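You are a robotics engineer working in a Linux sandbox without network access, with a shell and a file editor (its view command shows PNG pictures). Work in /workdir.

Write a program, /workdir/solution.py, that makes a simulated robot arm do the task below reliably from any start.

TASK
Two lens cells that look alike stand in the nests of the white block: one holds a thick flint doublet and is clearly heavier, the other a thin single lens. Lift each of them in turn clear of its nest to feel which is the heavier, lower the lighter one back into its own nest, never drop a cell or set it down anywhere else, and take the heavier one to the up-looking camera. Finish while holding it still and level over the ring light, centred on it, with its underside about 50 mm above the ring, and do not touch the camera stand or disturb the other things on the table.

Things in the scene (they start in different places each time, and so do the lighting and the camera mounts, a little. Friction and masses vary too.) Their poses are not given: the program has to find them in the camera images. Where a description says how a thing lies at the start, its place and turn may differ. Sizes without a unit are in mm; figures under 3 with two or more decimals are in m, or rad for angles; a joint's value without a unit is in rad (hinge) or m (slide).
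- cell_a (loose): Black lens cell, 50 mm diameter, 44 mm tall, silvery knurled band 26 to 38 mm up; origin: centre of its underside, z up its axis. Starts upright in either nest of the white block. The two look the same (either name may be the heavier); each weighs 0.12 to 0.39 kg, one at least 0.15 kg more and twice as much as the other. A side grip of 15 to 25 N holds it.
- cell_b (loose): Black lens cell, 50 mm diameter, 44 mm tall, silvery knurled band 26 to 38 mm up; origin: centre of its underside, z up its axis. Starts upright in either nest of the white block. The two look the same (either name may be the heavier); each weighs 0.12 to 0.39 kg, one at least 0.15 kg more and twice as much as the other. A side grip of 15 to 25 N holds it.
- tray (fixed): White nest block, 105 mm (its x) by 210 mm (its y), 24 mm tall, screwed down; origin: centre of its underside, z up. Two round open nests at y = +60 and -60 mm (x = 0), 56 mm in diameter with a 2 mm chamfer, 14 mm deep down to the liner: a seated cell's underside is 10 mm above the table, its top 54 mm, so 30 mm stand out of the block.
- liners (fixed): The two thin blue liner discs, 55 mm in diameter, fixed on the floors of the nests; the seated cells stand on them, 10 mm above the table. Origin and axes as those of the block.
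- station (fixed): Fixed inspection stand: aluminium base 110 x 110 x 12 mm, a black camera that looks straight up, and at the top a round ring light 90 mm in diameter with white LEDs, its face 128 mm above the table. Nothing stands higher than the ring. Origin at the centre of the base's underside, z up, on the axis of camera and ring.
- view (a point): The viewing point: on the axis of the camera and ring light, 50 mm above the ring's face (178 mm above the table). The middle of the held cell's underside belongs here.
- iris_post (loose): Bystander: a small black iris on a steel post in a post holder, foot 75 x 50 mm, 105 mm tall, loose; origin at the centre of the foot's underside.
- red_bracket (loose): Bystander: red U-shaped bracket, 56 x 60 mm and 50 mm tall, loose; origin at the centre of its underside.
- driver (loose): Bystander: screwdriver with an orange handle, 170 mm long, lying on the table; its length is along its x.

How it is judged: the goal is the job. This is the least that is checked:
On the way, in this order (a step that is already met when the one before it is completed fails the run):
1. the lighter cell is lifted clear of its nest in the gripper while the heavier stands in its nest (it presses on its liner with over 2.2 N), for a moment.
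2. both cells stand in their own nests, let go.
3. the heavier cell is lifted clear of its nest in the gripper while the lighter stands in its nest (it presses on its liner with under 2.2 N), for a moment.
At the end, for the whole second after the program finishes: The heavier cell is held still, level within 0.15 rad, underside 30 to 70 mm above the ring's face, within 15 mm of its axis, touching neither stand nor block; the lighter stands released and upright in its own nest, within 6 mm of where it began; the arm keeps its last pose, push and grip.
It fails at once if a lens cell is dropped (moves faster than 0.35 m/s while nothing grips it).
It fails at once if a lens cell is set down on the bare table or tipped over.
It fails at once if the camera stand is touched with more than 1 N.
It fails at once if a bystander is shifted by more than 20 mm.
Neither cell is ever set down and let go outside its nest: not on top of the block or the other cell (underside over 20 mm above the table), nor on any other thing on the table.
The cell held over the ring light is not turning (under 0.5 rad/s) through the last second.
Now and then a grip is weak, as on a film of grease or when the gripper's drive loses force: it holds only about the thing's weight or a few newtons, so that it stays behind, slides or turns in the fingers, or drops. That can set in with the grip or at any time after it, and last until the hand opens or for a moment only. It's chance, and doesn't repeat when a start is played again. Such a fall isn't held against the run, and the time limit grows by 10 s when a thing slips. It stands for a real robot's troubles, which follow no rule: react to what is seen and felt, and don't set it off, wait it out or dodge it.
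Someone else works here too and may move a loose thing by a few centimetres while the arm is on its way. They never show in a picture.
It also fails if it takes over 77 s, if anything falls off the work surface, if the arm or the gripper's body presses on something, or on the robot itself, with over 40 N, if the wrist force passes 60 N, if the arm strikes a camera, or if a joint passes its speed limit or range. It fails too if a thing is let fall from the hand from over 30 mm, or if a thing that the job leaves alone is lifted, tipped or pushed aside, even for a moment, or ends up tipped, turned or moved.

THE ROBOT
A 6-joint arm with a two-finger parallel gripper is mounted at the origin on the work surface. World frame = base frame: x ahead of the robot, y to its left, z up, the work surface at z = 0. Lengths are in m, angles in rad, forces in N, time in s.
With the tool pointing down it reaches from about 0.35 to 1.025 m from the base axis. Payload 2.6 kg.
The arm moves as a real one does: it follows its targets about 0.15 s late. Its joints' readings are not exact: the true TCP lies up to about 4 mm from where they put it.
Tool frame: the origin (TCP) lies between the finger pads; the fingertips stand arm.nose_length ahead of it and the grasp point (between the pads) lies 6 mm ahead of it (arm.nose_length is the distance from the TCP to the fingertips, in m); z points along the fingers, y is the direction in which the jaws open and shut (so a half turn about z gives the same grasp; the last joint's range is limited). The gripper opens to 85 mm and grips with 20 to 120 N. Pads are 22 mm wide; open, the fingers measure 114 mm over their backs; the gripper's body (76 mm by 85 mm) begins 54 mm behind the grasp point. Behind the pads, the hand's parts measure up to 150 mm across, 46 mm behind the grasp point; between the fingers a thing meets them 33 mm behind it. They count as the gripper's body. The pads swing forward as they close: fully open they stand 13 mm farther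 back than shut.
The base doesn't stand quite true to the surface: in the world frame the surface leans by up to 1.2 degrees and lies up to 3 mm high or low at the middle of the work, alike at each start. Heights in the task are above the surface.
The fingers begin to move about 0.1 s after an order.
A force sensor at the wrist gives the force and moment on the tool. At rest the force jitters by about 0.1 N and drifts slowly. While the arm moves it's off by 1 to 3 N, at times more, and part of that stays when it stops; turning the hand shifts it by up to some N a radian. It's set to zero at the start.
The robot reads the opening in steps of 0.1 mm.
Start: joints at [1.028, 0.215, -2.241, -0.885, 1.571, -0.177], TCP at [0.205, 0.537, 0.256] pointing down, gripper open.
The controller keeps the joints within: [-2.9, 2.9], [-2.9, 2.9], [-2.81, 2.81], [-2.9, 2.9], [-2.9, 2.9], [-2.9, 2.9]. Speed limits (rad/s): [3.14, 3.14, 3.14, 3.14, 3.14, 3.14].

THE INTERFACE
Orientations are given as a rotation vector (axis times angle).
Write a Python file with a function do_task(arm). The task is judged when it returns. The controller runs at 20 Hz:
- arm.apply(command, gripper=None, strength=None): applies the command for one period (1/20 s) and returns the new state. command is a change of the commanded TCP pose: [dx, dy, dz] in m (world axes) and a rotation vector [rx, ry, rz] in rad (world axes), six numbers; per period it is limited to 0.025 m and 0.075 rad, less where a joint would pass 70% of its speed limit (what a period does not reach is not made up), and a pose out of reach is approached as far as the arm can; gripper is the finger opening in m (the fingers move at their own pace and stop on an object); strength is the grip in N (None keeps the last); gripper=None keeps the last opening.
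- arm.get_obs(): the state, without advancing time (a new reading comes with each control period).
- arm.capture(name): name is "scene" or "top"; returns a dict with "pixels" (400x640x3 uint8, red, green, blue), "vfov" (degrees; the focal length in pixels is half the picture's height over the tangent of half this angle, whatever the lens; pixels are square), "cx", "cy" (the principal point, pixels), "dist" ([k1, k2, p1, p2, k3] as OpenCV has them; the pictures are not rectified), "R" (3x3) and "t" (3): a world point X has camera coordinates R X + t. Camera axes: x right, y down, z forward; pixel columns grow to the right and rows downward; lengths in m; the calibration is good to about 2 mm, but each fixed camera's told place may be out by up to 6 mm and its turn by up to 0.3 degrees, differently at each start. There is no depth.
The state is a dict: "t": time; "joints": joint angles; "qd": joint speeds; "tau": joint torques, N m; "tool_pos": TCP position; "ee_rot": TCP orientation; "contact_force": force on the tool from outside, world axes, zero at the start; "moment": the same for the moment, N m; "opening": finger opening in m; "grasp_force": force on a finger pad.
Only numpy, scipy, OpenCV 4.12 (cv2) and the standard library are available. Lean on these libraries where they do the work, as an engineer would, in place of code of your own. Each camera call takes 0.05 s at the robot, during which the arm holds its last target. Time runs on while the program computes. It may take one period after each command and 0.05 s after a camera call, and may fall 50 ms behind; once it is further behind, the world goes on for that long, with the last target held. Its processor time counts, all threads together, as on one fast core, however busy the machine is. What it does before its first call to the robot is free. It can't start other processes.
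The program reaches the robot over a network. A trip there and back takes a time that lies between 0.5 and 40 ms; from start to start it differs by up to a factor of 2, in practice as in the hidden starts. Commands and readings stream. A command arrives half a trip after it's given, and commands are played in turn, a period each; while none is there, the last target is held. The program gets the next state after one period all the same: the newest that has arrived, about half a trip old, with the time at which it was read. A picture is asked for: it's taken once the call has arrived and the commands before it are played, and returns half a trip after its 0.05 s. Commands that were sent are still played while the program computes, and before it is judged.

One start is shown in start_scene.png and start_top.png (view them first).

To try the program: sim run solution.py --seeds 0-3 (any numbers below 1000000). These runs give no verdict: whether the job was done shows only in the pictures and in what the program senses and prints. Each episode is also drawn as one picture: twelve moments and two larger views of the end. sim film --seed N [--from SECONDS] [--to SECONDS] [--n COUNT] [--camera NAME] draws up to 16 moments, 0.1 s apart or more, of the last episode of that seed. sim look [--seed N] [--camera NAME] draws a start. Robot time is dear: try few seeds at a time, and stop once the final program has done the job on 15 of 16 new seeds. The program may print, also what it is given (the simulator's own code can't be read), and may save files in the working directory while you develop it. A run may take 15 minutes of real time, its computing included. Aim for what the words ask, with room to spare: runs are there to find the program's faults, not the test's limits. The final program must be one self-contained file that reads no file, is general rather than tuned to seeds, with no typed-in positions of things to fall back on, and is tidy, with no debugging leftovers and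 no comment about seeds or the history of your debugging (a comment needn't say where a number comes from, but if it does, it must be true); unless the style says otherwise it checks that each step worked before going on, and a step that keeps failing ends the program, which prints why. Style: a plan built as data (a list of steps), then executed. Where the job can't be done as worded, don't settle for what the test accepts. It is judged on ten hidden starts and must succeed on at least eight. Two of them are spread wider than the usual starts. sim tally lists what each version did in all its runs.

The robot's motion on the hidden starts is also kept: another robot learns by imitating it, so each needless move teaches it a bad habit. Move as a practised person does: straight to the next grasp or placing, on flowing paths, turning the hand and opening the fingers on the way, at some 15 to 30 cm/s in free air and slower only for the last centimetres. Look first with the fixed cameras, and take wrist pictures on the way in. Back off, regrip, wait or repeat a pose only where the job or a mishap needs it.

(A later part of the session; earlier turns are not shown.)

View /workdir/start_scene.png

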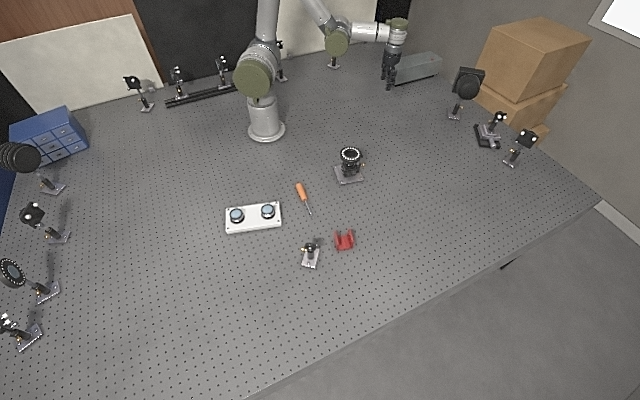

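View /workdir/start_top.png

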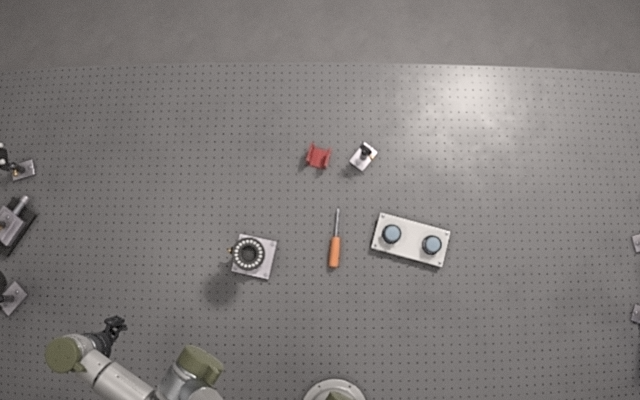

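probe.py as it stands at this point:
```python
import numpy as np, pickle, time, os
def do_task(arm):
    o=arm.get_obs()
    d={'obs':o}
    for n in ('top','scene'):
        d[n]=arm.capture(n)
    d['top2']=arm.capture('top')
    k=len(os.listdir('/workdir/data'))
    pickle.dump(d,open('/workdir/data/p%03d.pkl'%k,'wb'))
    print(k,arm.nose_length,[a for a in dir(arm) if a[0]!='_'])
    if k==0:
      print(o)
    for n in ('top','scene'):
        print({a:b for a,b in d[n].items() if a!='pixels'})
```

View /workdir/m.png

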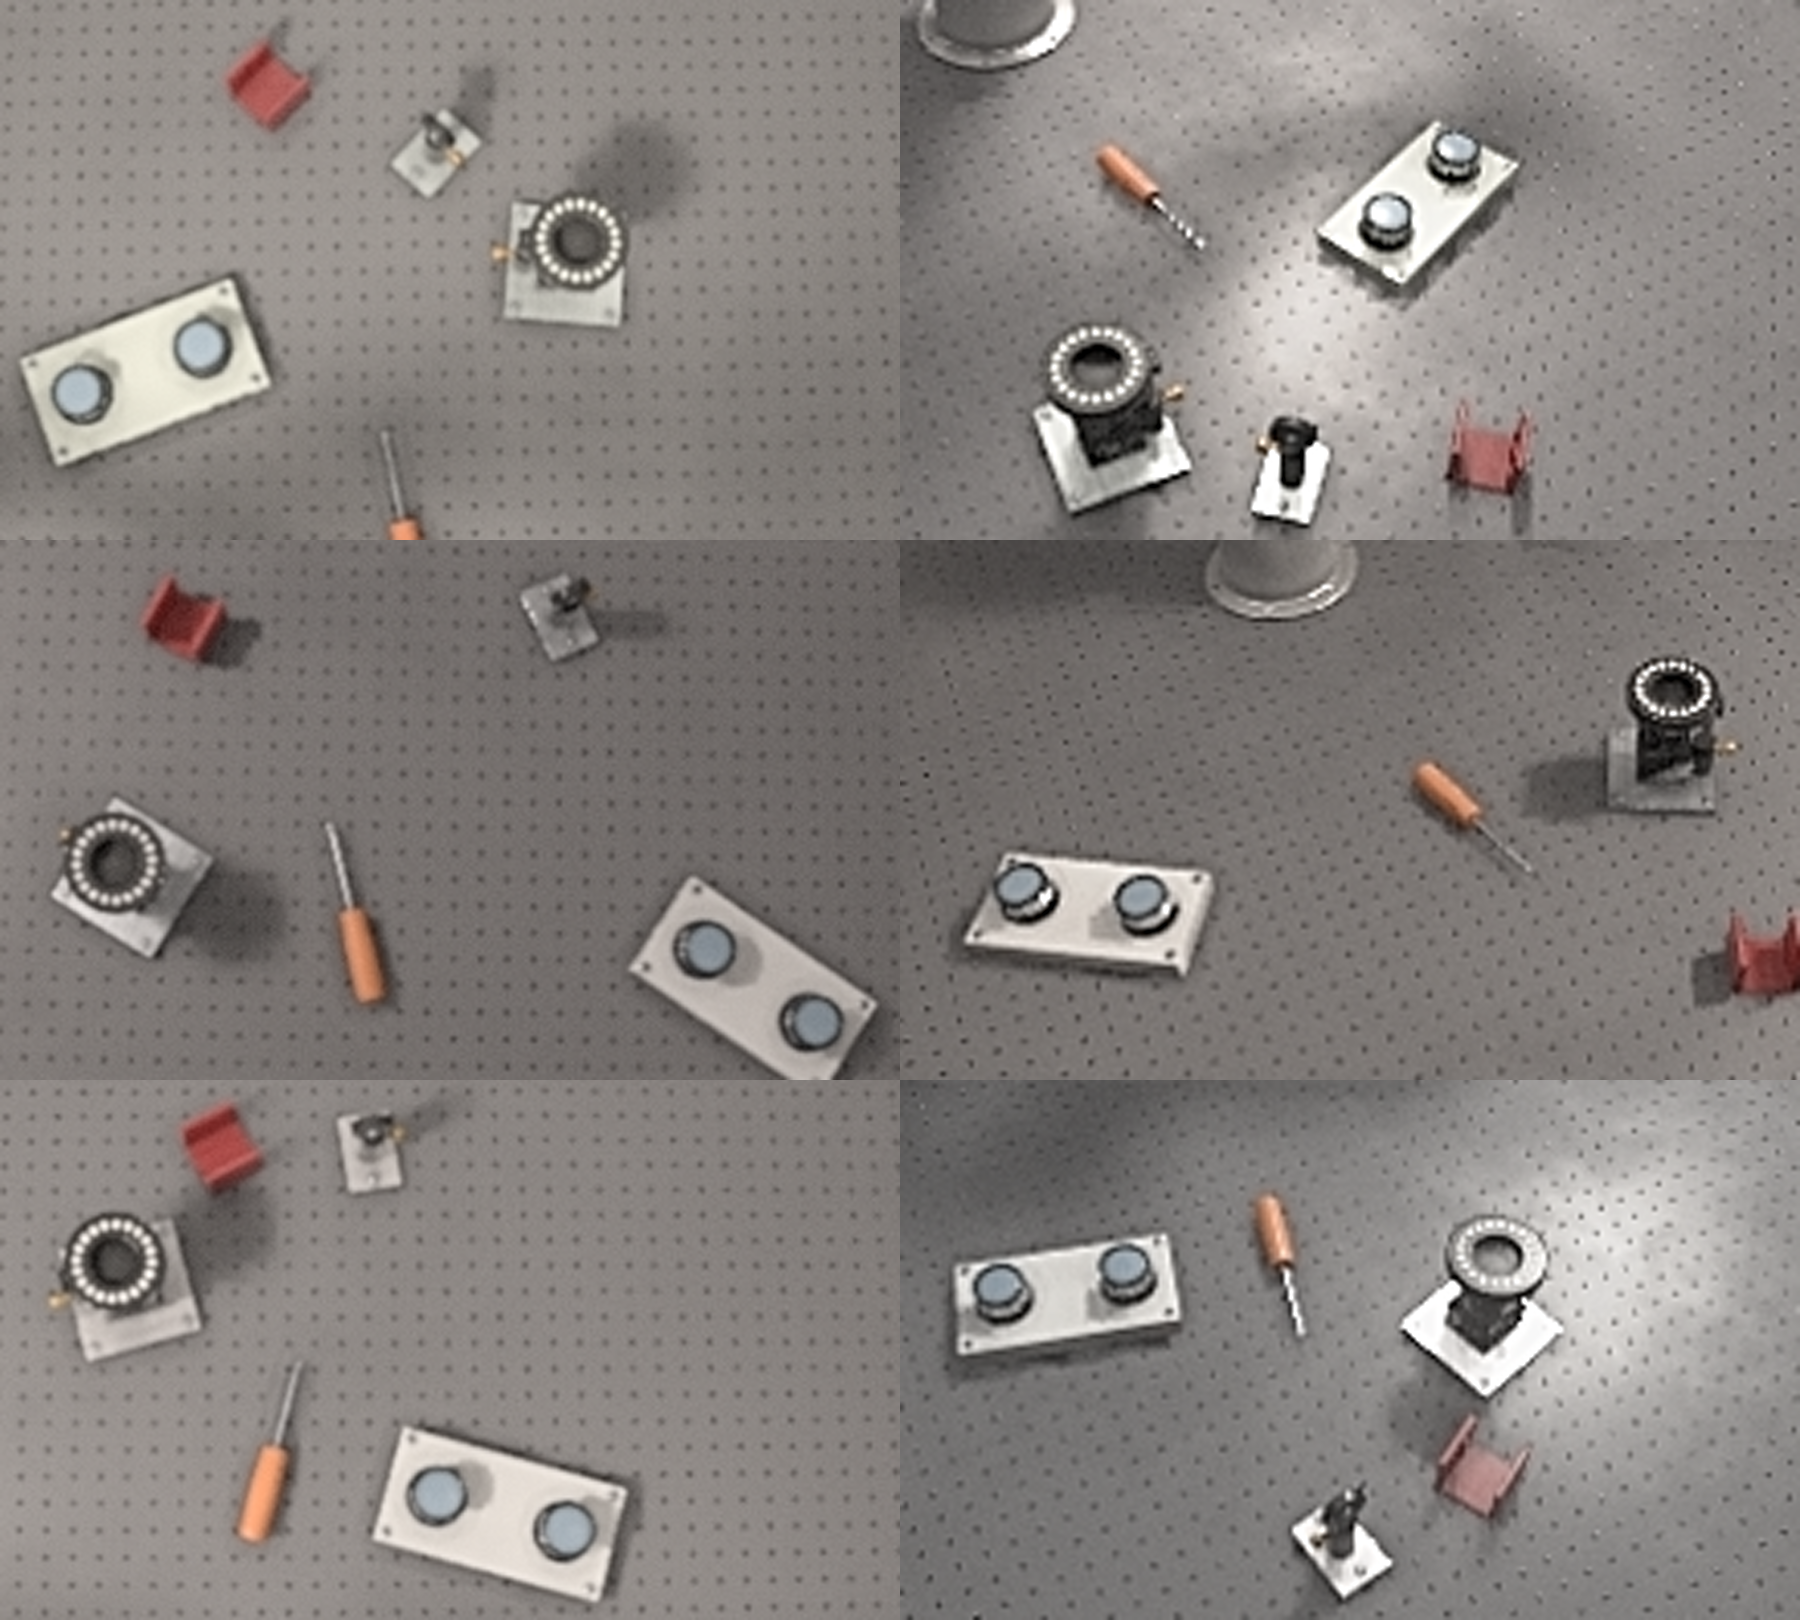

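```bash
cd /workdir; sed -i "s#k=len(os.listdir('/workdir/data'))#k=int(abs(d['top']['t'][0])*1e9)%1000000#; s#p%03d#q%06d#; /for n in ('top','scene'):/{x;s/^/x/;/xx/{x;Q};x}" probe.py; cat probe.py | tail -6; sim run probe.py --seeds 4-15 | grep -c ran; ls data
cat > grid.py <<'E'
import pickle,glob,cv2,numpy as np
from scipy.optimize import least_squares
from scipy.spatial.transform import Rotation as Ro
def Kof(c):
    f=200/np.tan(np.radians(c['vfov'])/2); return np.array([[f,0,c['cx']],[0,f,c['cy']],[0,0,1]])
def ortho(c,z,x0,y0,nx,ny,s):
    R,t=c['R'],c['t']
    H=np.c_[R[:,0]*s,R[:,1]*s,R@[x0,y0,z]+t]
    m1,m2=cv2.initUndistortRectifyMap(Kof(c),c['dist'],np.linalg.inv(H),np.eye(3),(nx,ny),cv2.CV_32FC1)
    return cv2.remap(c['pixels'],m1,m2,cv2.INTER_CUBIC)
if __name__=='__main__':
  fs=sorted(glob.glob('data/*.pkl'))
  for f in fs:
    d=pickle.load(open(f,'rb'));out=[]
    for n in('top','scene'):
        im=ortho(d[n],0,.35,-.35,550,700,.001).astype(np.float32).mean(2)
        g=cv2.GaussianBlur(im,(0,0),7)-cv2.GaussianBlur(im,(0,0),1.5); g=np.clip(g,-8,8)
        F=np.abs(np.fft.fft2(g*np.outer(np.hanning(700),np.hanning(550)),(4096,4096)))
        a=F[np.r_[-20:20]][:,100:250]; i,j=np.unravel_index(a.argmax(),a.shape)
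        b=F[100:250][:,np.r_[-20:20]]; k,l=np.unravel_index(b.argmax(),b.shape)
        Y,X=np.mgrid[:700,:550]; X=X+350.;Y=Y-350.
        w=np.exp(-((X-600)**2+Y**2)/2/80**2)*g
        px=np.angle((w*np.exp(2j*np.pi*X/25)).sum())*25/2/np.pi; py=np.angle((w*np.exp(2j*np.pi*Y/25)).sum())*25/2/np.pi
        out+=[4096/(j+100),4096/(k+100),px,py]
    print(f,np.round(out,1), np.round(-d['top']['R'].T@d['top']['t'],3),np.round(-d['scene']['R'].T@d['scene']['t'],3))
E
python grid.py
```

```text
    d['top2']=arm.capture('top')
    k=int(abs(d['top']['t'][0])*1e9)%1000000
    pickle.dump(d,open('/workdir/data/q%06d.pkl'%k,'wb'))
    print(k,arm.nose_length,[a for a in dir(arm) if a[0]!='_'])
    if k==0:
      print(o)
12
p000.pkl
p001.pkl
p002.pkl
p003.pkl
q263705.pkl
q300986.pkl
q311722.pkl
q404134.pkl
q453594.pkl
q470430.pkl
q525356.pkl
q701233.pkl
q868999.pkl
q898586.pkl
q916759.pkl
q989136.pkl
data/p000.pkl [24.8 25.   7.5 -2.2 25.1 25.1 -8.6 11.8] [0.355 0.012 1.46 ] [ 1.144 -0.288  0.891]
data/p001.pkl [ 25.   25.   -4.7 -11.7  25.   25.  -12.4  -7.8] [0.366 0.028 1.465] [ 1.16  -0.26   0.916]
data/p002.pkl [ 24.8  25.   -7.9 -11.1  25.1  25.3   5.5 -10.7] [3.720e-01 1.000e-03 1.438e+00] [ 1.141 -0.267  0.93 ]
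data/p003.pkl [ 25.   25.  -12.    7.7  25.   25.   -9.4  11.5] [0.379 0.012 1.466] [ 1.16  -0.276  0.917]
data/q263705.pkl [ 25.   24.8 -11.7  -8.6  24.8  24.8  -5.9  10.8] [0.374 0.018 1.453] [ 1.148 -0.261  0.926]
data/q300986.pkl [ 25.   25.   11.3  -8.4  25.   25.1 -11.8 -11.8] [0.362 0.015 1.465] [ 1.143 -0.291  0.901]
data/q311722.pkl [25.  25.  10.  -7.2 25.1 25.1 10.7 -8.1] [0.386 0.011 1.457] [ 1.16  -0.277  0.909]
data/q404134.pkl [ 25.   25.   11.4  10.   25.1  25.1  -9.6 -11.2] [ 0.392 -0.003  1.453] [ 1.143 -0.272  0.922]
data/q453594.pkl [24.8 25.  11.6 10.7 25.1 25.1  9.4 -9.6] [0.351 0.002 1.444] [ 1.135 -0.283  0.891]
data/q470430.pkl [ 25.1  25.1 -12.1   9.7  25.   25.   -3.    9.1] [0.387 0.02  1.455] [ 1.174 -0.267  0.89 ]
data/q525356.pkl [24.8 24.8 11.4 12.5 25.1 25.1 11.9 10.3] [0.365 0.024 1.451] [ 1.148 -0.279  0.916]
data/q701233.pkl [25.  25.1 -5.6 -9.8 25.1 25.1 10.1 -8.7] [0.365 0.011 1.464] [ 1.149 -0.259  0.903]
data/q868999.pkl [25.  25.   5.1 12.3 25.1 25.   8.9  9.1] [0.362 0.003 1.47 ] [ 1.136 -0.25   0.915]
data/q898586.pkl [25.  25.  -6.7 -7.8 25.  25.  12.1 12.3] [0.389 0.009 1.466] [ 1.165 -0.265  0.919]
data/q916759.pkl [ 25.   25.   12.1 -12.1  25.1  25.1  -8.7  -7.6] [0.392 0.002 1.47 ] [ 1.144 -0.262  0.914]
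data/q989136.pkl [ 24.8  24.8   7.5  11.8  25.3  25.1   7.3 -11.3] [ 0.356 -0.002  1.463] [ 1.157 -0.251  0.917]
```

```bash
cd /workdir; cat > grid2.py <<'E'
from grid import *
def holes(c):
    im=ortho(c,0,.3,-.5,700,1000,.001).astype(np.float32).mean(2)
    g=cv2.GaussianBlur(im,(0,0),7)-cv2.GaussianBlur(im,(0,0),1.5); g=np.clip(g,-8,8)
    Y,X=np.mgrid[:1000,:700]; X=X+300.;Y=Y-500.
    ph=[]
    for A in (X,Y):
        e=g*np.exp(2j*np.pi*(A-12.5)/25)
        e=cv2.GaussianBlur(e.real,(0,0),30)+1j*cv2.GaussianBlur(e.imag,(0,0),30)
        e=e[50:-25:50,50:-25:50]; m=e[7:12,4:8].sum()
        ph.append((np.angle(e/m)+np.angle(m))*25/2/np.pi)
    P=np.c_[X[50:-25:50,50:-25:50].ravel(),Y[50:-25:50,50:-25:50].ravel(),0*ph[0].ravel()]/1000
    uv=cv2.projectPoints(P,cv2.Rodrigues(c['R'])[0],c['t'],Kof(c),c['dist'])[0][:,0]
    T=P-np.c_[ph[0].ravel(),ph[1].ravel(),0*ph[0].ravel()]/1000
    return T,uv
res={'top':[],'scene':[]}
for f in sorted(glob.glob('data/*.pkl')):
    d=pickle.load(open(f,'rb'))
    for n in res:
        c=d[n];T,uv=holes(c); M=np.array([.6,0,0])
        def r(p): return (cv2.projectPoints(Ro.from_rotvec(p[:3]).apply(T-M)+M+p[3:],cv2.Rodrigues(c['R'])[0],c['t'],Kof(c),c['dist'])[0][:,0]-uv).ravel()
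        s=least_squares(r,np.zeros(6),loss='cauchy',f_scale=.1,x_scale=.01)
        v=np.r_[np.degrees(s.x[:3]),s.x[3:]*1000]; res[n].append(v); print(n,v.round(2),np.median(abs(s.fun)).round(3))
for n in res: print(n,np.mean(res[n],0).round(2),np.std(res[n],0).round(2))
E
python grid2.py
```

```text
top [ 0.86  0.6   0.04 -4.28 10.61 -3.54] 0.047
scene [ 0.77  0.42  0.02  1.51  0.97 -4.47] 0.092
top [ 0.61  0.22 -0.02  7.5   0.86  1.99] 0.051
scene [ 0.9   0.47 -0.04 -1.94  5.21 -3.4 ] 0.069
top [ 0.67  0.48 -0.19  4.64  1.27  0.08] 0.05
scene [ 0.81  0.74 -0.19 -3.79  0.31  5.57] 0.076
top [ 0.42  0.48  0.01  0.72 -4.79  1.36] 0.059
scene [ 0.49  0.39  0.12 -0.41  0.05 -3.99] 0.07
top [ 0.71  0.26 -0.18  1.51  4.21 -3.27] 0.063
scene [ 0.4   0.22 -0.08  2.51  0.24 -7.27] 0.06
top [ 0.71  0.65  0.06 -1.32  4.03 -0.5 ] 0.07
scene [ 0.81  0.42 -0.2  -0.47  1.8  -3.1 ] 0.063
top [ 0.45  0.44  0.17 -2.62  5.18  0.89] 0.054
scene [ 0.84  0.39  0.1  -2.12  4.51 -0.7 ] 0.055
top [ 0.26  0.46  0.19 -1.3  -2.77  0.23] 0.055
scene [0.52 0.38 0.24 2.64 0.34 0.06] 0.084
top [ 0.55  0.25  0.18 -0.38 -1.76 -1.44] 0.062
scene [ 0.63  0.62 -0.14 -2.92  2.49  0.47] 0.053
top [ 0.55  0.46 -0.15  0.86 -2.81  0.66] 0.061
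scene [ 0.37  0.34 -0.08  6.13 -1.53 -5.71] 0.077
top [ 0.59  0.51 -0.25 -0.52  0.01 -3.79] 0.045
scene [ 0.54  0.63  0.14 -0.62 -2.46 -0.54] 0.08
top [ 0.53  0.39 -0.17  7.4   1.86 -1.29] 0.058
scene [ 0.82  0.42  0.   -2.86  3.85 -0.56] 0.086
top [ 0.49  0.7   0.11 -7.09 -0.42 -0.84] 0.052
scene [ 0.47  0.65  0.18 -4.6  -3.43 -2.09] 0.079
top [ 0.59  0.28 -0.02  5.29  2.6   2.72] 0.048
scene [ 0.54  0.27 -0.05 -1.79  0.57 -2.41] 0.06
top [ 0.82  0.53 -0.19  0.1   0.19 -2.91] 0.051
scene [ 0.74  0.3  -0.13  3.56  4.66 -0.56] 0.075
top [ 0.53  0.62 -0.29 -4.06 -0.68 -5.53] 0.05
scene [ 0.6   0.64  0.15 -3.43  0.36  3.36] 0.087
top [ 0.58  0.46 -0.04  0.4   1.1  -0.95] [0.15 0.14 0.16 4.01 3.61 2.26]
scene [ 0.64  0.45  0.   -0.53  1.12 -1.58] [0.17 0.15 0.13 2.93 2.44 3.13]
```

```bash
cd /workdir; cat > vis.py <<'E'
import cv2
import numpy as np
from scipy.spatial.transform import Rotation

# Sizes in m; heights are above the table.
CELL_RADIUS = 0.025
CELL_HEIGHT = 0.044
LENS_RADIUS = 0.019
NEST_FLOOR = 0.010
NEST_SPACING = 0.120
BLOCK_TOP = 0.024
RING_FACE = 0.128
RING_RADIUS = 0.045
LED_RADIUS = 0.034
VIEW_HEIGHT = 0.178
HOLE_PITCH = 0.025      # the breadboard's holes; the robot stands midway between four
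SEARCH_AREA = np.array([[0.20, -0.66], [1.05, 0.66]])
HOLE_AREA = np.array([[0.30, -0.50], [0.95, 0.50]])
MAP_STEP = 0.002        # size of a pixel in a plan view


class Failure(Exception):
    """A step did not work."""


class Camera:
    """A fixed camera with its latest picture; R and t map table to camera coordinates."""

    def __init__(self, shot):
        self.pixels = shot["pixels"]
        focal = self.pixels.shape[0] / 2 / np.tan(np.radians(shot["vfov"]) / 2)
        self.K = np.array([[focal, 0, shot["cx"]], [0, focal, shot["cy"]], [0, 0, 1]])
        self.dist = np.asarray(shot["dist"], float)
        self.R = self.told_R = np.asarray(shot["R"], float)
        self.t = self.told_t = np.asarray(shot["t"], float)

    def project(self, points):
        points = np.asarray(points, float).reshape(-1, 3)
        return cv2.projectPoints(points, cv2.Rodrigues(self.R)[0], self.t, self.K, self.dist)[0][:, 0]

    def plan_view(self, area, height):
        """The picture resampled on a level plane: columns run along x, rows along y."""
        size = np.rint((area[1] - area[0]) / MAP_STEP).astype(int) + 1
        to_camera = np.c_[self.R[:, :2] * MAP_STEP, self.R @ [*area[0], height] + self.t]
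        maps = cv2.initUndistortRectifyMap(self.K, self.dist, np.linalg.inv(to_camera), np.eye(3),
                                           tuple(size), cv2.CV_32FC1)
        return cv2.remap(self.pixels, *maps, cv2.INTER_LINEAR,
                         borderMode=cv2.BORDER_REPLICATE).astype(np.float32)

    def fit_to_holes(self):
        """Refine the pose from the phase of the hole pattern (up to whole pitches)."""
        grey = self.plan_view(HOLE_AREA, 0.0).mean(axis=2)
        holes = np.clip(cv2.GaussianBlur(grey, (0, 0), 3.5) - grey, -8, 8)
        rows, cols = np.indices(grey.shape)
        xy = HOLE_AREA[0] + MAP_STEP * np.dstack([cols, rows])
        wave = holes[..., None] * np.exp(2j * np.pi * (xy / HOLE_PITCH - 0.5))
        ...
E
cat > avg.py <<'E'
from grid import *
rows=[]
for f in sorted(glob.glob('data/*.pkl'))[4:]:
    d=pickle.load(open(f,'rb'))
    rows.append(np.hstack([d[n]['pixels'][100:330,130:520,::-1] for n in('top','scene')]))
cv2.imwrite('m.png',np.hstack([np.vstack(rows[:6]),np.vstack(rows[6:])]))
E
python avg.py
```

View /workdir/m.png

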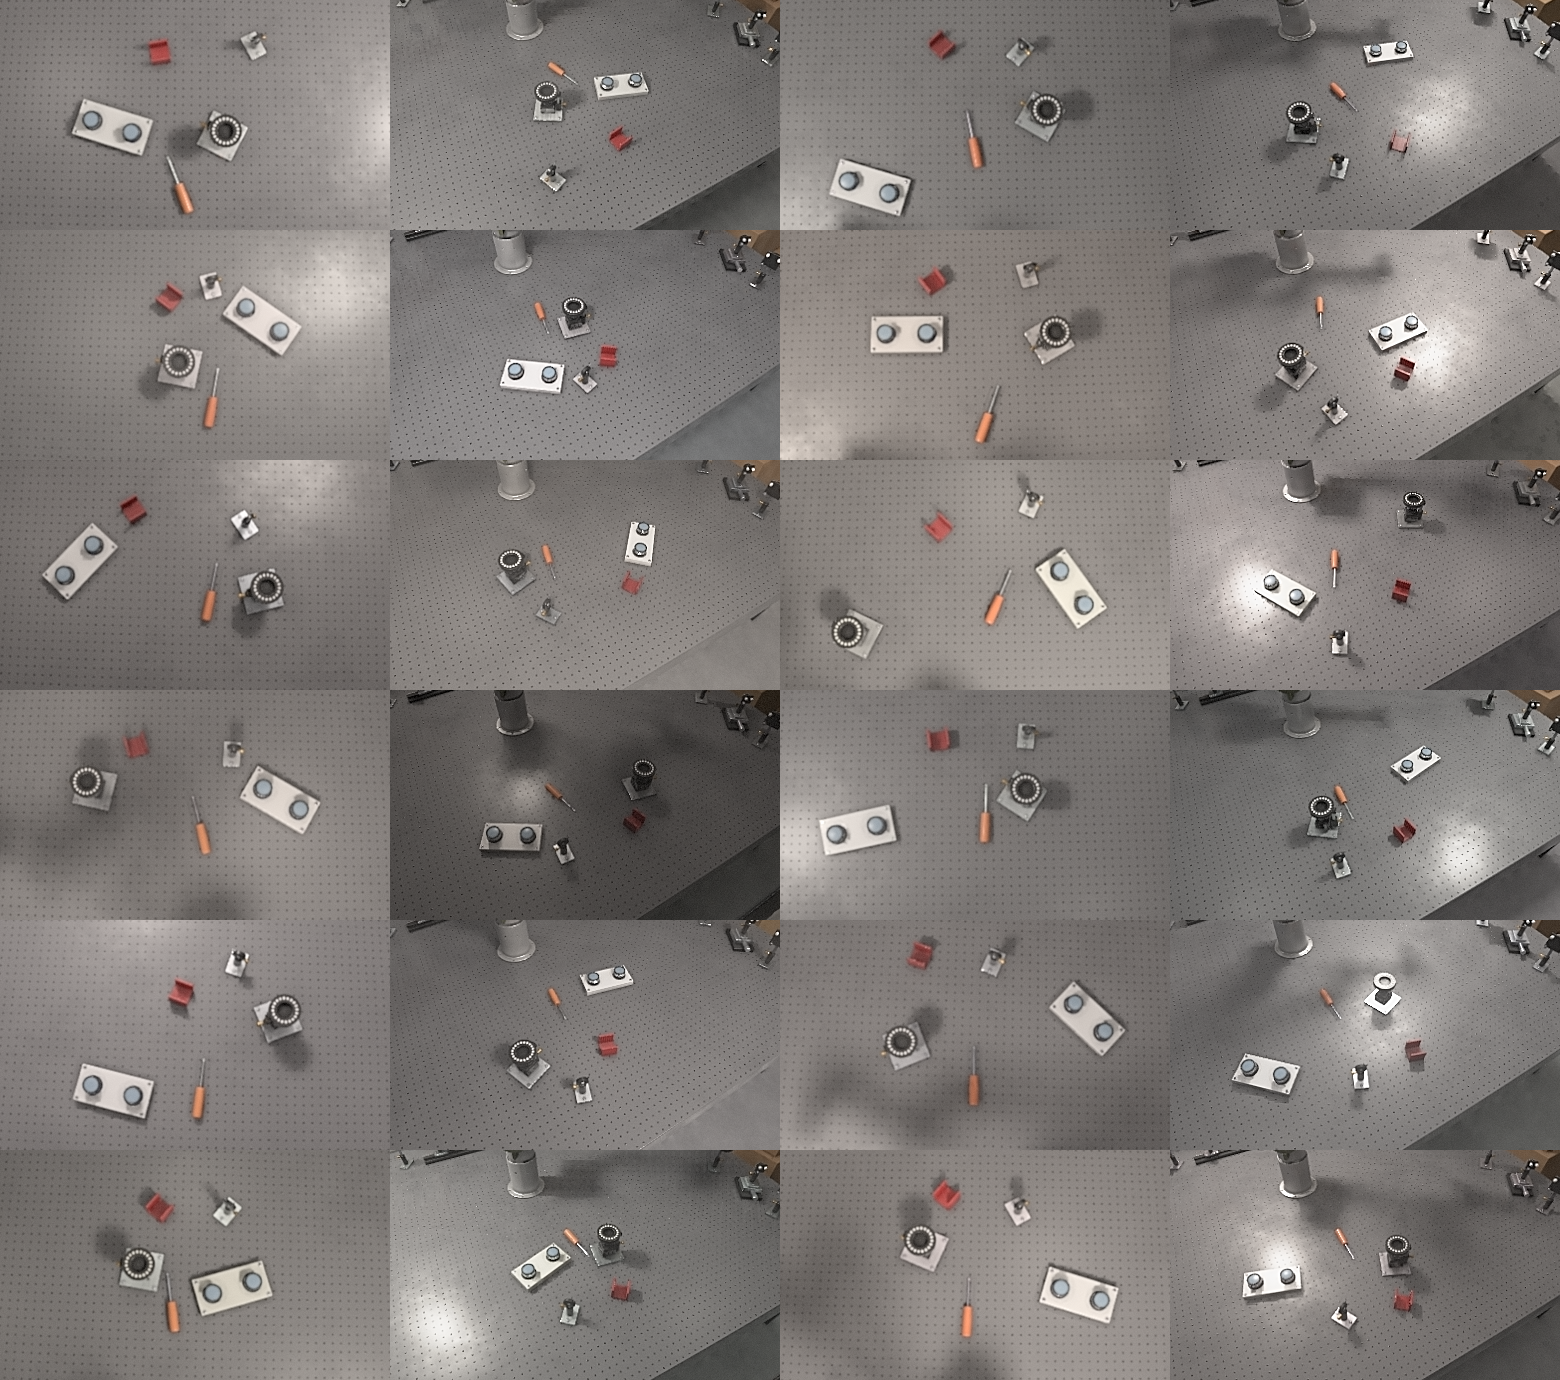

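```bash
cd /workdir; cat > vis.py <<'E'
import itertools

import cv2
import numpy as np
from scipy import ndimage
from scipy.spatial.transform import Rotation

# Sizes in m; heights are above the table.
CELL_RADIUS = 0.025
CELL_HEIGHT = 0.044
LENS_RADIUS = 0.019
NEST_FLOOR = 0.010
NEST_SPACING = 0.120
BLOCK_TOP = 0.024
RING_FACE = 0.128
RING_RADIUS = 0.045
LED_RADIUS = 0.034
VIEW_HEIGHT = 0.178
HOLE_PITCH = 0.025      # of the breadboard; the robot's axis is midway between four holes

MAP_STEP = 0.0025       # a pixel of a plan view
SEARCH_AREA = np.array([[0.20, -0.65], [1.05, 0.65]])
HOLE_AREA = np.array([[0.30, -0.50], [0.95, 0.50]])


class Failure(Exception):
    """A step did not work."""


class Camera:
    """A fixed camera and its latest picture; R and t map table to camera coordinates."""

    def __init__(self, shot):
        self.pixels = shot["pixels"]
        focal = self.pixels.shape[0] / 2 / np.tan(np.radians(shot["vfov"]) / 2)
        self.K = np.array([[focal, 0, shot["cx"]], [0, focal, shot["cy"]], [0, 0, 1]])
        self.dist = np.asarray(shot["dist"], float)
        self.R = self.told_R = np.asarray(shot["R"], float)
        self.t = self.told_t = np.asarray(shot["t"], float)

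    def project(self, points):
        points = np.asarray(points, float).reshape(-1, 3)
        return cv2.projectPoints(points, cv2.Rodrigues(self.R)[0], self.t, self.K, self.dist)[0][:, 0]

    def told_place(self, point):
        """Where the told calibration puts a point of the table frame in the world."""
        return self.told_R.T @ (self.R @ point + self.t - self.told_t)

    def plan_view(self, area, height):
        """The picture resampled on a level plane: columns run along x, rows along y."""
        size = np.rint((area[1] - area[0]) / MAP_STEP).astype(int) + 1
        to_camera = np.c_[self.R[:, :2] * MAP_STEP, self.R @ [*area[0], height] + self.t]
        maps = cv2.initUndistortRectifyMap(self.K, self.dist, np.linalg.inv(to_camera), np.eye(3),
                                           tuple(map(int, size)), cv2.CV_32FC1)
        view = cv2.remap(self.pixels, *maps, cv2.INTER_LINEAR, borderMode=cv2.BORDER_REPLICATE)
        return view.astype(np.float32)

    def fit_to_holes(self):
        """Refine the pose from the local phase of the hole pattern, up to whole pitches."""
        grey = cv2.cvtColor(self.plan_view(HOLE_AREA, 0.0), cv2.COLOR_RGB2GRAY)
        holes = np.clip(cv2.GaussianBlur(grey, (0, 0), 3) - grey, -8, 8)
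        xy = HOLE_AREA[0] + MAP_STEP * np.dstack(np.indices(grey.shape)[::-1])
        angle = (2 * np.pi * (xy / HOLE_PITCH - 0.5)).astype(np.float32)
        nodes = np.s_[20:-10:20, 20:-10:20]
        cos, sin = (cv2.GaussianBlur(holes[..., None] * wave(angle), (61, 61), 11)[nodes].reshape(-1, 2)
                    for wave in (np.cos, np.sin))
        phasor = cos + 1j * sin
        mean = phasor.sum(axis=0)
        shift = (np.angle(phasor / mean) + np.angle(mean)) * HOLE_PITCH / (2 * np.pi)
        seen = np.c_[xy[nodes].reshape(-1, 2), np.zeros(len(shift))]
        pixels = self.project(seen)
        true = seen - np.c_[shift, np.zeros(len(shift))]
        keep = np.ones(len(true), bool)
        for _ in range(4):
            _, turn, self.t = cv2.solvePnP(true[keep], pixels[keep], self.K, self.dist,
                                           cv2.Rodrigues(self.R)[0].ravel(), self.t.copy(), True)
            self.R, self.t = cv2.Rodrigues(turn)[0], self.t.ravel()
            misfit = np.linalg.norm(self.project(true) - pixels, axis=1)
            keep = misfit < 2.5 * np.median(misfit)
        self.q=np.median(misfit)
        if np.median(misfit) > 0.6:
            raise Failure("the table's holes do not show well enough to refine a camera's pose")


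def match_round(image, radii, values):
    """Normalised correlation, at every pixel, with a round pattern given by its radial profile."""
    half = int(radii[-1] / MAP_STEP)
    radius = MAP_STEP * np.hypot(*np.mgrid[-half:half + 1, -half:half + 1])
    inside = (radius <= radii[-1]).astype(np.float32)
    pattern = np.interp(radius, radii, values).astype(np.float32)
    pattern = inside * (pattern - pattern[inside > 0].mean())
    count = inside.sum()
    mean = cv2.filter2D(image, -1, inside / count)
    variance = np.maximum(cv2.filter2D(image ** 2, -1, inside / count) - mean ** 2, 0)
    noise = 4.0
    return (cv2.filter2D(image, -1, pattern / np.linalg.norm(pattern))
            / np.sqrt(count * (variance + noise ** 2)))


def lens_score(camera, area, height):
    """How much each place looks like a cell's top: a bluish, bright disc in a black rim."""
    view = camera.plan_view(area, height)
    bright = match_round(view.mean(axis=2), [0, LENS_RADIUS - 0.002, LENS_RADIUS + 0.002, CELL_RADIUS],
                         [1, 1, 0, 0])
    blue = match_round(view[..., 2] - view[..., 0], [0, LENS_RADIUS - 0.003, LENS_RADIUS + 0.003, 0.032],
                       [1, 1, 0, 0])
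    return (bright + blue) / 2


def ring_score(camera, area):
    """How much each place looks like the ring light: a circle of LEDs round a dark hole."""
    grey = camera.plan_view(area, RING_FACE).mean(axis=2)
    return match_round(grey, [0, LED_RADIUS - 0.007, LED_RADIUS, LED_RADIUS + 0.007, RING_RADIUS],
                       [0, 0, 1, 0, 0])


def peaks(score, area, count):
    """The best local maxima of a score map as (score, xy), refined to a fraction of a pixel."""
    is_peak = score == cv2.dilate(score, np.ones((9, 9), np.uint8))
    rows, cols = np.nonzero(is_peak[1:-1, 1:-1])
    found = []
    for i in np.argsort(-score[rows + 1, cols + 1])[:count]:
        patch = score[rows[i]:rows[i] + 3, cols[i]:cols[i] + 3]
        fraction = [(c - a) / max(2 * (2 * b - a - c), 1e-9) for a, b, c in (patch[1], patch[:, 1])]
        found.append((patch[1, 1], area[0] + MAP_STEP * (np.array([cols[i], rows[i]]) + 1 + fraction)))
    return found
E
cat > tv.py <<'E'
from vis import *
import pickle,glob,time
cv2.setNumThreads(1)
L=[];Rg=[]
for f in sorted(glob.glob('data/*.pkl')):
    d=pickle.load(open(f,'rb')); t0=time.process_time()
    cams=[Camera(d[n]) for n in('top','scene')]
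    for c in cams: c.fit_to_holes()
    t1=time.process_time()
    ls=[peaks(lens_score(c,SEARCH_AREA,.054),SEARCH_AREA,3) for c in cams]
    rs=[peaks(ring_score(c,SEARCH_AREA),SEARCH_AREA,2) for c in cams]
    print(f[5:],'t %.2f %.2f'%(t1-t0,time.process_time()-t1),[round(c.q,2) for c in cams])
    for l,r in zip(ls,rs):
        l2=sorted(l[:2],key=lambda a:a[1][1])
        print('   ',[(round(float(s),2),(p*1000).round(1).tolist()) for s,p in l2],round(l[2][0],2),'d=%.1f'%(1000*np.linalg.norm(l[0][1]-l[1][1])),'ring',round(r[0][0],2),(r[0][1]*1000).round(1),round(r[1][0],2))
    p=ls[0][0][1];q=rs[0][0][1]
    L.append(np.vstack([c.plan_view(np.array([p-.06,p+.06]),.054) for c in cams]+[c.plan_view(np.array([q-.06,q+.06]),.128) for c in cams]))
cv2.imwrite('m.png',cv2.resize(np.hstack(L+[np.mean(L,0)])[...,::-1],None,fx=2.2,fy=2.2,interpolation=cv2.INTER_CUBIC).clip(0,255).astype(np.uint8))
m=np.mean(L,0); r=2.5*np.hypot(*np.mgrid[-24:25,-24:25])
for k in range(4):
    print([int(m[49*k:49*k+49][abs(r-a)<1.1].mean()) for a in range(0,52,2)])
E
python tv.py
```

View /workdir/m.png

```text
p000.pkl t 0.09 1.22 [np.float64(0.09), np.float64(0.18)]
    [(0.89, [536.2, 211.6]), (0.9, [495.2, 324.0])] 0.41 d=119.7 ring 0.86 [ 612.8 -130.1] 0.36
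    [(0.75, [539.9, 210.4]), (0.81, [498.2, 323.6])] 0.43 d=120.6 ring 0.8 [ 612.8 -129.8] 0.44
p001.pkl t 0.08 1.27 [np.float64(0.1), np.float64(0.13)]
    [(0.88, [379.1, -392.0]), (0.88, [445.8, -292.6])] 0.38 d=119.7 ring 0.8 [507.9 241.6] 0.42
    [(0.85, [381.7, -393.8]), (0.84, [449.2, -294.4])] 0.46 d=120.2 ring 0.82 [508.  241.5] 0.35
p002.pkl t 0.07 1.19 [np.float64(0.09), np.float64(0.15)]
    [(0.89, [433.5, -212.0]), (0.89, [466.0, -97.1])] 0.37 d=119.4 ring 0.87 [662.8 187.1] 0.41
    [(0.84, [436.7, -213.1]), (0.85, [469.5, -98.2])] 0.44 d=119.5 ring 0.65 [664.2 187.8] 0.41
p003.pkl t 0.07 1.18 [np.float64(0.11), np.float64(0.12)]
    [(0.89, [589.7, 54.8]), (0.88, [569.9, 172.4])] 0.39 d=119.2 ring 0.84 [ 464.2 -242.9] 0.39
    [(0.87, [594.1, 52.5]), (0.85, [574.0, 170.7])] 0.35 d=119.9 ring 0.86 [ 464.7 -243.2] 0.39
q263705.pkl t 0.07 1.23 [np.float64(0.13), np.float64(0.11)]
    [(0.89, [524.4, 182.5]), (0.9, [558.8, 297.3])] 0.41 d=119.8 ring 0.82 [522.1 -77.6] 0.41
    [(0.81, [527.6, 182.9]), (0.83, [561.7, 297.3])] 0.35 d=119.5 ring 0.87 [521.8 -78. ] 0.35
q300986.pkl t 0.07 1.13 [np.float64(0.12), np.float64(0.12)]
    [(0.86, [609.3, -219.1]), (0.87, [677.4, -121.3])] 0.33 d=119.1 ring 0.8 [506.7  69.4] 0.41
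    [(0.92, [613.0, -220.2]), (0.9, [681.4, -122.5])] 0.34 d=119.3 ring 0.86 [507.2  68.8] 0.47
q311722.pkl t 0.07 1.37 [np.float64(0.1), np.float64(0.1)]
    [(0.88, [639.7, 296.9]), (0.87, [550.7, 376.1])] 0.51 d=119.2 ring 0.81 [ 519.2 -190.8] 0.43
    [(0.83, [642.9, 296.3]), (0.8, [552.5, 376.3])] 0.41 d=120.7 ring 0.88 [ 519.8 -190.7] 0.39
q404134.pkl t 0.07 1.22 [np.float64(0.1), np.float64(0.17)]
    [(0.89, [573.9, -294.5]), (0.88, [634.0, -191.7])] 0.36 d=119.1 ring 0.86 [634.3 298.5] 0.4
    [(0.79, [577.1, -295.7]), (0.77, [637.8, -192.8])] 0.3 d=119.4 ring 0.83 [634.6 298.5] 0.43
q453594.pkl t 0.08 1.17 [np.float64(0.11), np.float64(0.1)]
    [(0.88, [402.2, 198.5]), (0.88, [428.2, 315.3])] 0.44 d=119.6 ring 0.85 [ 638.3 -212.2] 0.42
    [(0.83, [404.0, 197.1]), (0.82, [429.6, 314.4])] 0.38 d=120.1 ring 0.85 [ 638.9 -212.5] 0.42
q470430.pkl t 0.07 1.26 [np.float64(0.11), np.float64(0.15)]
    [(0.89, [533.0, -168.0]), (0.9, [497.3, -54.2])] 0.36 d=119.3 ring 0.79 [563.6 151.4] 0.36
    [(0.88, [536.8, -169.8]), (0.86, [501.1, -55.9])] 0.37 d=119.4 ring 0.81 [563.7 150.9] 0.4
q525356.pkl t 0.08 1.15 [np.float64(0.09), np.float64(0.14)]
    [(0.87, [351.8, 249.8]), (0.83, [386.0, 364.6])] 0.38 d=119.7 ring 0.87 [ 570.  -185.4] 0.39
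    [(0.78, [354.2, 248.9]), (0.81, [389.8, 363.2])] 0.4 d=119.7 ring 0.85 [ 570.3 -185.3] 0.44
q701233.pkl t 0.06 1.17 [np.float64(0.1), np.float64(0.18)]
    [(0.88, [619.1, 149.1]), (0.87, [620.7, 268.6])] 0.36 d=119.5 ring 0.81 [ 598.7 -211. ] 0.38
    [(0.81, [623.2, 147.7]), (0.77, [625.0, 267.3])] 0.46 d=119.6 ring 0.82 [ 599. -211.] 0.42
q868999.pkl t 0.08 1.26 [np.float64(0.09), np.float64(0.15)]
    [(0.9, [490.5, -285.3]), (0.89, [589.9, -218.9])] 0.4 d=119.5 ring 0.86 [414.3 372.4] 0.39
    [(0.73, [495.1, -286.9]), (0.81, [594.0, -220.8])] 0.39 d=119.0 ring 0.8 [414.1 371.9] 0.43
q898586.pkl t 0.08 1.23 [np.float64(0.09), np.float64(0.12)]
    [(0.85, [512.3, 298.1]), (0.85, [487.6, 414.7])] 0.36 d=119.2 ring 0.86 [ 600.1 -123.2] 0.43
    [(0.83, [516.4, 296.9]), (0.84, [491.1, 415.1])] 0.41 d=120.9 ring 0.85 [ 600.5 -123.1] 0.42
q916759.pkl t 0.07 1.20 [np.float64(0.1), np.float64(0.16)]
    [(0.86, [575.9, -376.1]), (0.86, [656.1, -287.8])] 0.38 d=119.3 ring 0.84 [521.5 200.4] 0.41
    [(0.88, [578.8, -377.2]), (0.87, [659.9, -288.8])] 0.46 d=119.9 ring 0.56 [521.8 199.6] 0.38
q989136.pkl t 0.07 1.24 [np.float64(0.09), np.float64(0.18)]
    [(0.89, [486.9, -336.6]), (0.89, [520.7, -221.9])] 0.33 d=119.6 ring 0.84 [638.7 175.5] 0.4
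    [(0.78, [490.4, -337.7]), (0.76, [525.1, -223.2])] 0.39 d=119.6 ring 0.85 [638.5 175.2] 0.45
[169, 169, 169, 169, 170, 171, 172, 171, 166, 150, 125, 96, 93, 110, 131, 156, 173, 185, 190, 194, 196, 196, 196, 195, 191, 185]
[179, 179, 179, 180, 181, 181, 179, 171, 158, 134, 117, 114, 126, 145, 161, 174, 176, 173, 168, 161, 155, 151, 150, 152, 157, 162]
[80, 79, 76, 74, 71, 69, 65, 59, 53, 49, 53, 65, 71, 84, 113, 159, 183, 178, 155, 109, 76, 78, 100, 118, 130, 133]
[71, 70, 69, 68, 66, 63, 58, 52, 48, 49, 56, 69, 77, 91, 120, 169, 196, 189, 164, 119, 85, 79, 84, 88, 93, 98]
```

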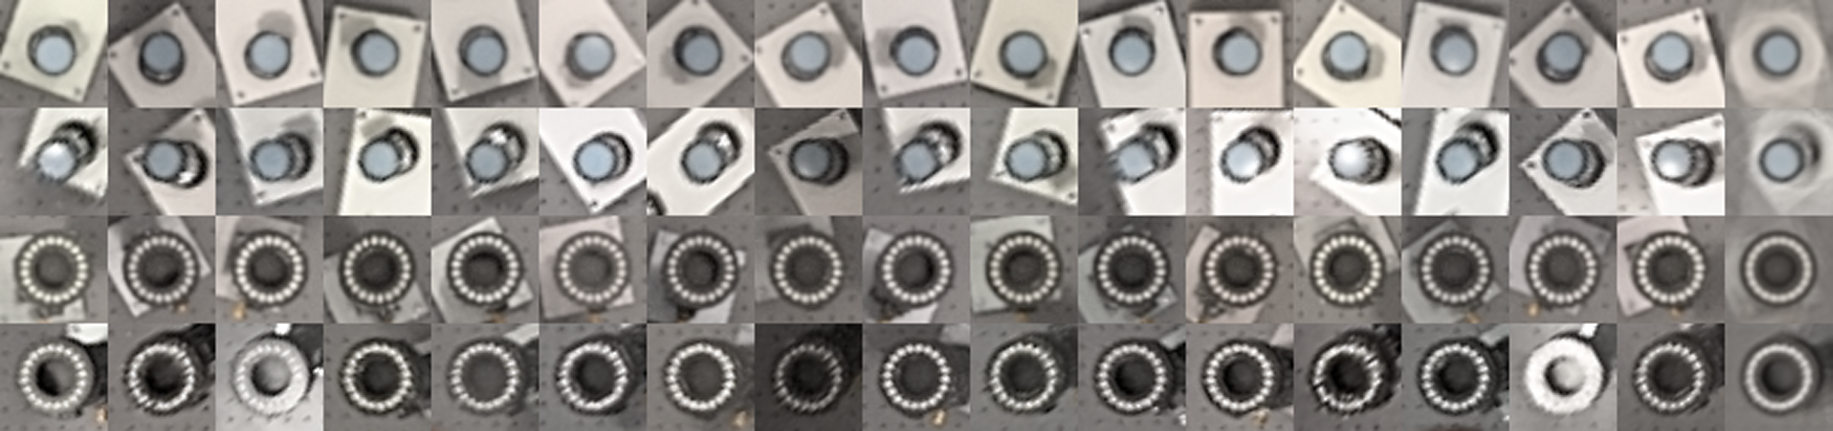

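```bash
cd /workdir; cat > tt.py <<'E'
from vis import *
import time,pickle,scipy.signal as S
cv2.setNumThreads(1)
im=np.random.rand(521,341).astype('f4')
for k in(21,27,37):
  K=np.random.rand(k,k).astype('f4')
  for n,f in dict(f2=lambda:cv2.filter2D(im,-1,K),mt=lambda:cv2.matchTemplate(im,K,cv2.TM_CCORR),mtn=lambda:cv2.matchTemplate(im,K,cv2.TM_CCOEFF_NORMED),fft=lambda:S.fftconvolve(im,K,'same')).items():
    t=time.process_time();f();print(k,n,round(time.process_time()-t,4))
d=pickle.load(open('data/p000.pkl','rb'));c=Camera(d['top'])
import cProfile;cProfile.run("peaks(lens_score(c,SEARCH_AREA,.054),SEARCH_AREA,3)",sort='tottime')
E
python tt.py | head -28
```

```text
21 f2 0.0657
21 mt 0.0023
21 mtn 0.0087
21 fft 0.0074
27 f2 0.068
27 mt 0.0027
27 mtn 0.0061
27 fft 0.0085
37 f2 0.0717
37 mt 0.0034
37 mtn 0.0062
37 fft 0.0073
         199 function calls in 0.437 seconds

   Ordered by: internal time

   ncalls  tottime  percall  cumtime  percall filename:lineno(function)
        6    0.414    0.069    0.414    0.069 {filter2D}
        5    0.005    0.001    0.005    0.001 {method 'reduce' of 'numpy.ufunc' objects}
        1    0.004    0.004    0.004    0.004 {remap}
        2    0.004    0.002    0.418    0.209 vis.py:85(match_round)
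        1    0.003    0.003    0.003    0.003 {initUndistortRectifyMap}
        7    0.001    0.000    0.001    0.000 {method 'astype' of 'numpy.ndarray' objects}
        1    0.001    0.001    0.002    0.002 vis.py:117(peaks)
        1    0.001    0.001    0.001    0.001 {method 'nonzero' of 'numpy.ndarray' objects}
        1    0.001    0.001    0.434    0.434 vis.py:100(lens_score)
        3    0.001    0.000    0.006    0.002 _methods.py:117(_mean)
        1    0.001    0.001    0.437    0.437 <string>:1(<module>)
```

```bash
cd /workdir; python - <<'E'
s=open('vis.py').read()
a=s.index("    count = inside.sum()"); b=s.index("def lens_score")
s=s[:a]+'''    count = inside.sum()
    padded = cv2.copyMakeBorder(image - image.mean(), half, half, half, half, cv2.BORDER_REPLICATE)
    mean = cv2.matchTemplate(padded, inside / count, cv2.TM_CCORR)
    variance = np.maximum(cv2.matchTemplate(padded ** 2, inside / count, cv2.TM_CCORR) - mean ** 2, 0)
    noise = 4.0
    return (cv2.matchTemplate(padded, pattern / np.linalg.norm(pattern), cv2.TM_CCORR)
            / np.sqrt(count * (variance + noise ** 2)))


'''+s[b:]
s=s.replace("LED_RADIUS = 0.034","LED_RADIUS = 0.033")
open('vis.py','w').write(s)
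E
cat > exp.py <<'E'

import pickle
def do_task(arm):
    log=[];pics=[]
    o=arm.get_obs(); print(o['tool_pos'],o['ee_rot'])
    shots=[arm.capture(n) for n in('top','scene')]
    cams=[Camera(s) for s in shots]
    for c in cams:c.fit_to_holes()
    cells=[p for s,p in peaks(sum(lens_score(c,SEARCH_AREA,.050) for c in cams),SEARCH_AREA,2)]
    ring=peaks(sum(ring_score(c,SEARCH_AREA) for c in cams),SEARCH_AREA,1)[0][1]
    cells.sort(key=lambda p:-p[1])
    M=np.array([.6,0,0])
    lean=Rotation.from_rotvec(Rotation.from_matrix([c.told_R.T@c.R for c in cams]).mean().as_rotvec()*[1,1,0])
    z0=np.mean([c.told_place(M)[2] for c in cams])*.5
    W=lambda p,z: lean.apply(np.r_[p,z]-M)+M+[0,0,z0]
    o=arm.get_obs(); print(o['t'],o['tool_pos'],o['ee_rot'],cells,ring,z0)
    S=dict(p=o['tool_pos'].copy(),r=Rotation.from_rotvec(o['ee_rot']),tag='')
    def step(p=None,r=None,**k):
        p=S['p'] if p is None else p; r=S['r'] if r is None else r
        o=arm.apply(np.r_[p-S['p'],(r*S['r'].inv()).as_rotvec()],**k)
        S['p']=p.copy();S['r']=r;log.append(dict(o,cmd=p.copy(),tag=S['tag']));return o
    def mv(p,T,r=None,tag='',**k):
        S['tag']=tag
        p0=S['p'];r0=S['r'];d=((r or r0)*r0.inv()).as_rotvec() if r is not None else np.zeros(3);n=int(T*20)
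        for i in range(1,n+1):
            u=i/n;s=u*u*(3-2*u); step(p0+(p-p0)*s,Rotation.from_rotvec(d*s)*r0,**k)
    def wait(T,tag,**k):
        S['tag']=tag
        for i in range(int(T*20)): step(**k)
    def pic(): pics.append((log[-1],[arm.capture(n)['pixels'] for n in('top','scene')]))
    a=cells[0]-cells[1]; yaw=np.arctan2(a[1],a[0])
    R=lean*Rotation.from_euler('z',yaw)*Rotation.from_euler('x',np.pi)
    mv(W(cells[0],.22),3,R,'go',gripper=.075,strength=25)
    mv(W(cells[0],.054),1.4,None,'down')
    for k in (0,1):
        if k: mv(W(cells[1],.054),1.,None,'side')
        wait(.7,'rest');pic()
        wait(1.0,'close',gripper=0.)
        g=S['p'].copy()
        mv(g+[0,0,.03],.7,None,'lift');wait(1.,'weigh');pic()
        if k==0:
            mv(g,.8,None,'lower');wait(.4,'seated');wait(.8,'open',gripper=.075)
    mv(W(cells[1],.222),1.2,None,'up');mv(W(ring,.222),2.2,None,'over');wait(1,'end');pic()
    pickle.dump((log,pics,shots,cells,ring),open('/workdir/exp_%d.pkl'%(cells[0][0]*1000),'wb'))
E
cat vis.py exp.py > e1.py; sim run e1.py --seeds 2-3; ls exp_*
```

```text
seed 2: ran (20.84 s)
  peaks (forces smoothed over 0.04 s; joint_speed as a share of its limit): {'wrist_N': 27.82, 'joint_speed': 0.4}
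  printed:
    [0.20290052 0.53375883 0.24957804] [ 2.58209515  1.77833731 -0.02195021]
    0.1417 [0.2029044  0.53371534 0.24950218] [ 2.58207631  1.77824153 -0.02218467] [array([ 0.44589856, -0.29417368]), array([ 0.3786628 , -0.39408528])] [0.50791275 0.24157446] -0.00037419028714185147
seed 3: ran (20.85 s)
  peaks (forces smoothed over 0.04 s; joint_speed as a share of its limit): {'wrist_N': 15.6, 'joint_speed': 0.24}
  printed:
    [0.20289963 0.53375707 0.24957625] [ 2.58210194  1.77834542 -0.02196402]
    0.15 [0.20289896 0.53371458 0.24950041] [ 2.58206091  1.77826038 -0.02219566] [array([0.57090878, 0.17285986]), array([0.59094677, 0.05450261])] [ 0.46442576 -0.24306669] -0.000611842698123034
seed 2 drawn, picture: /workdir/pics/film_18_2.png
seed 3 drawn, picture: /workdir/pics/film_18_3.png
2 run
exp_445.pkl
exp_570.pkl
```

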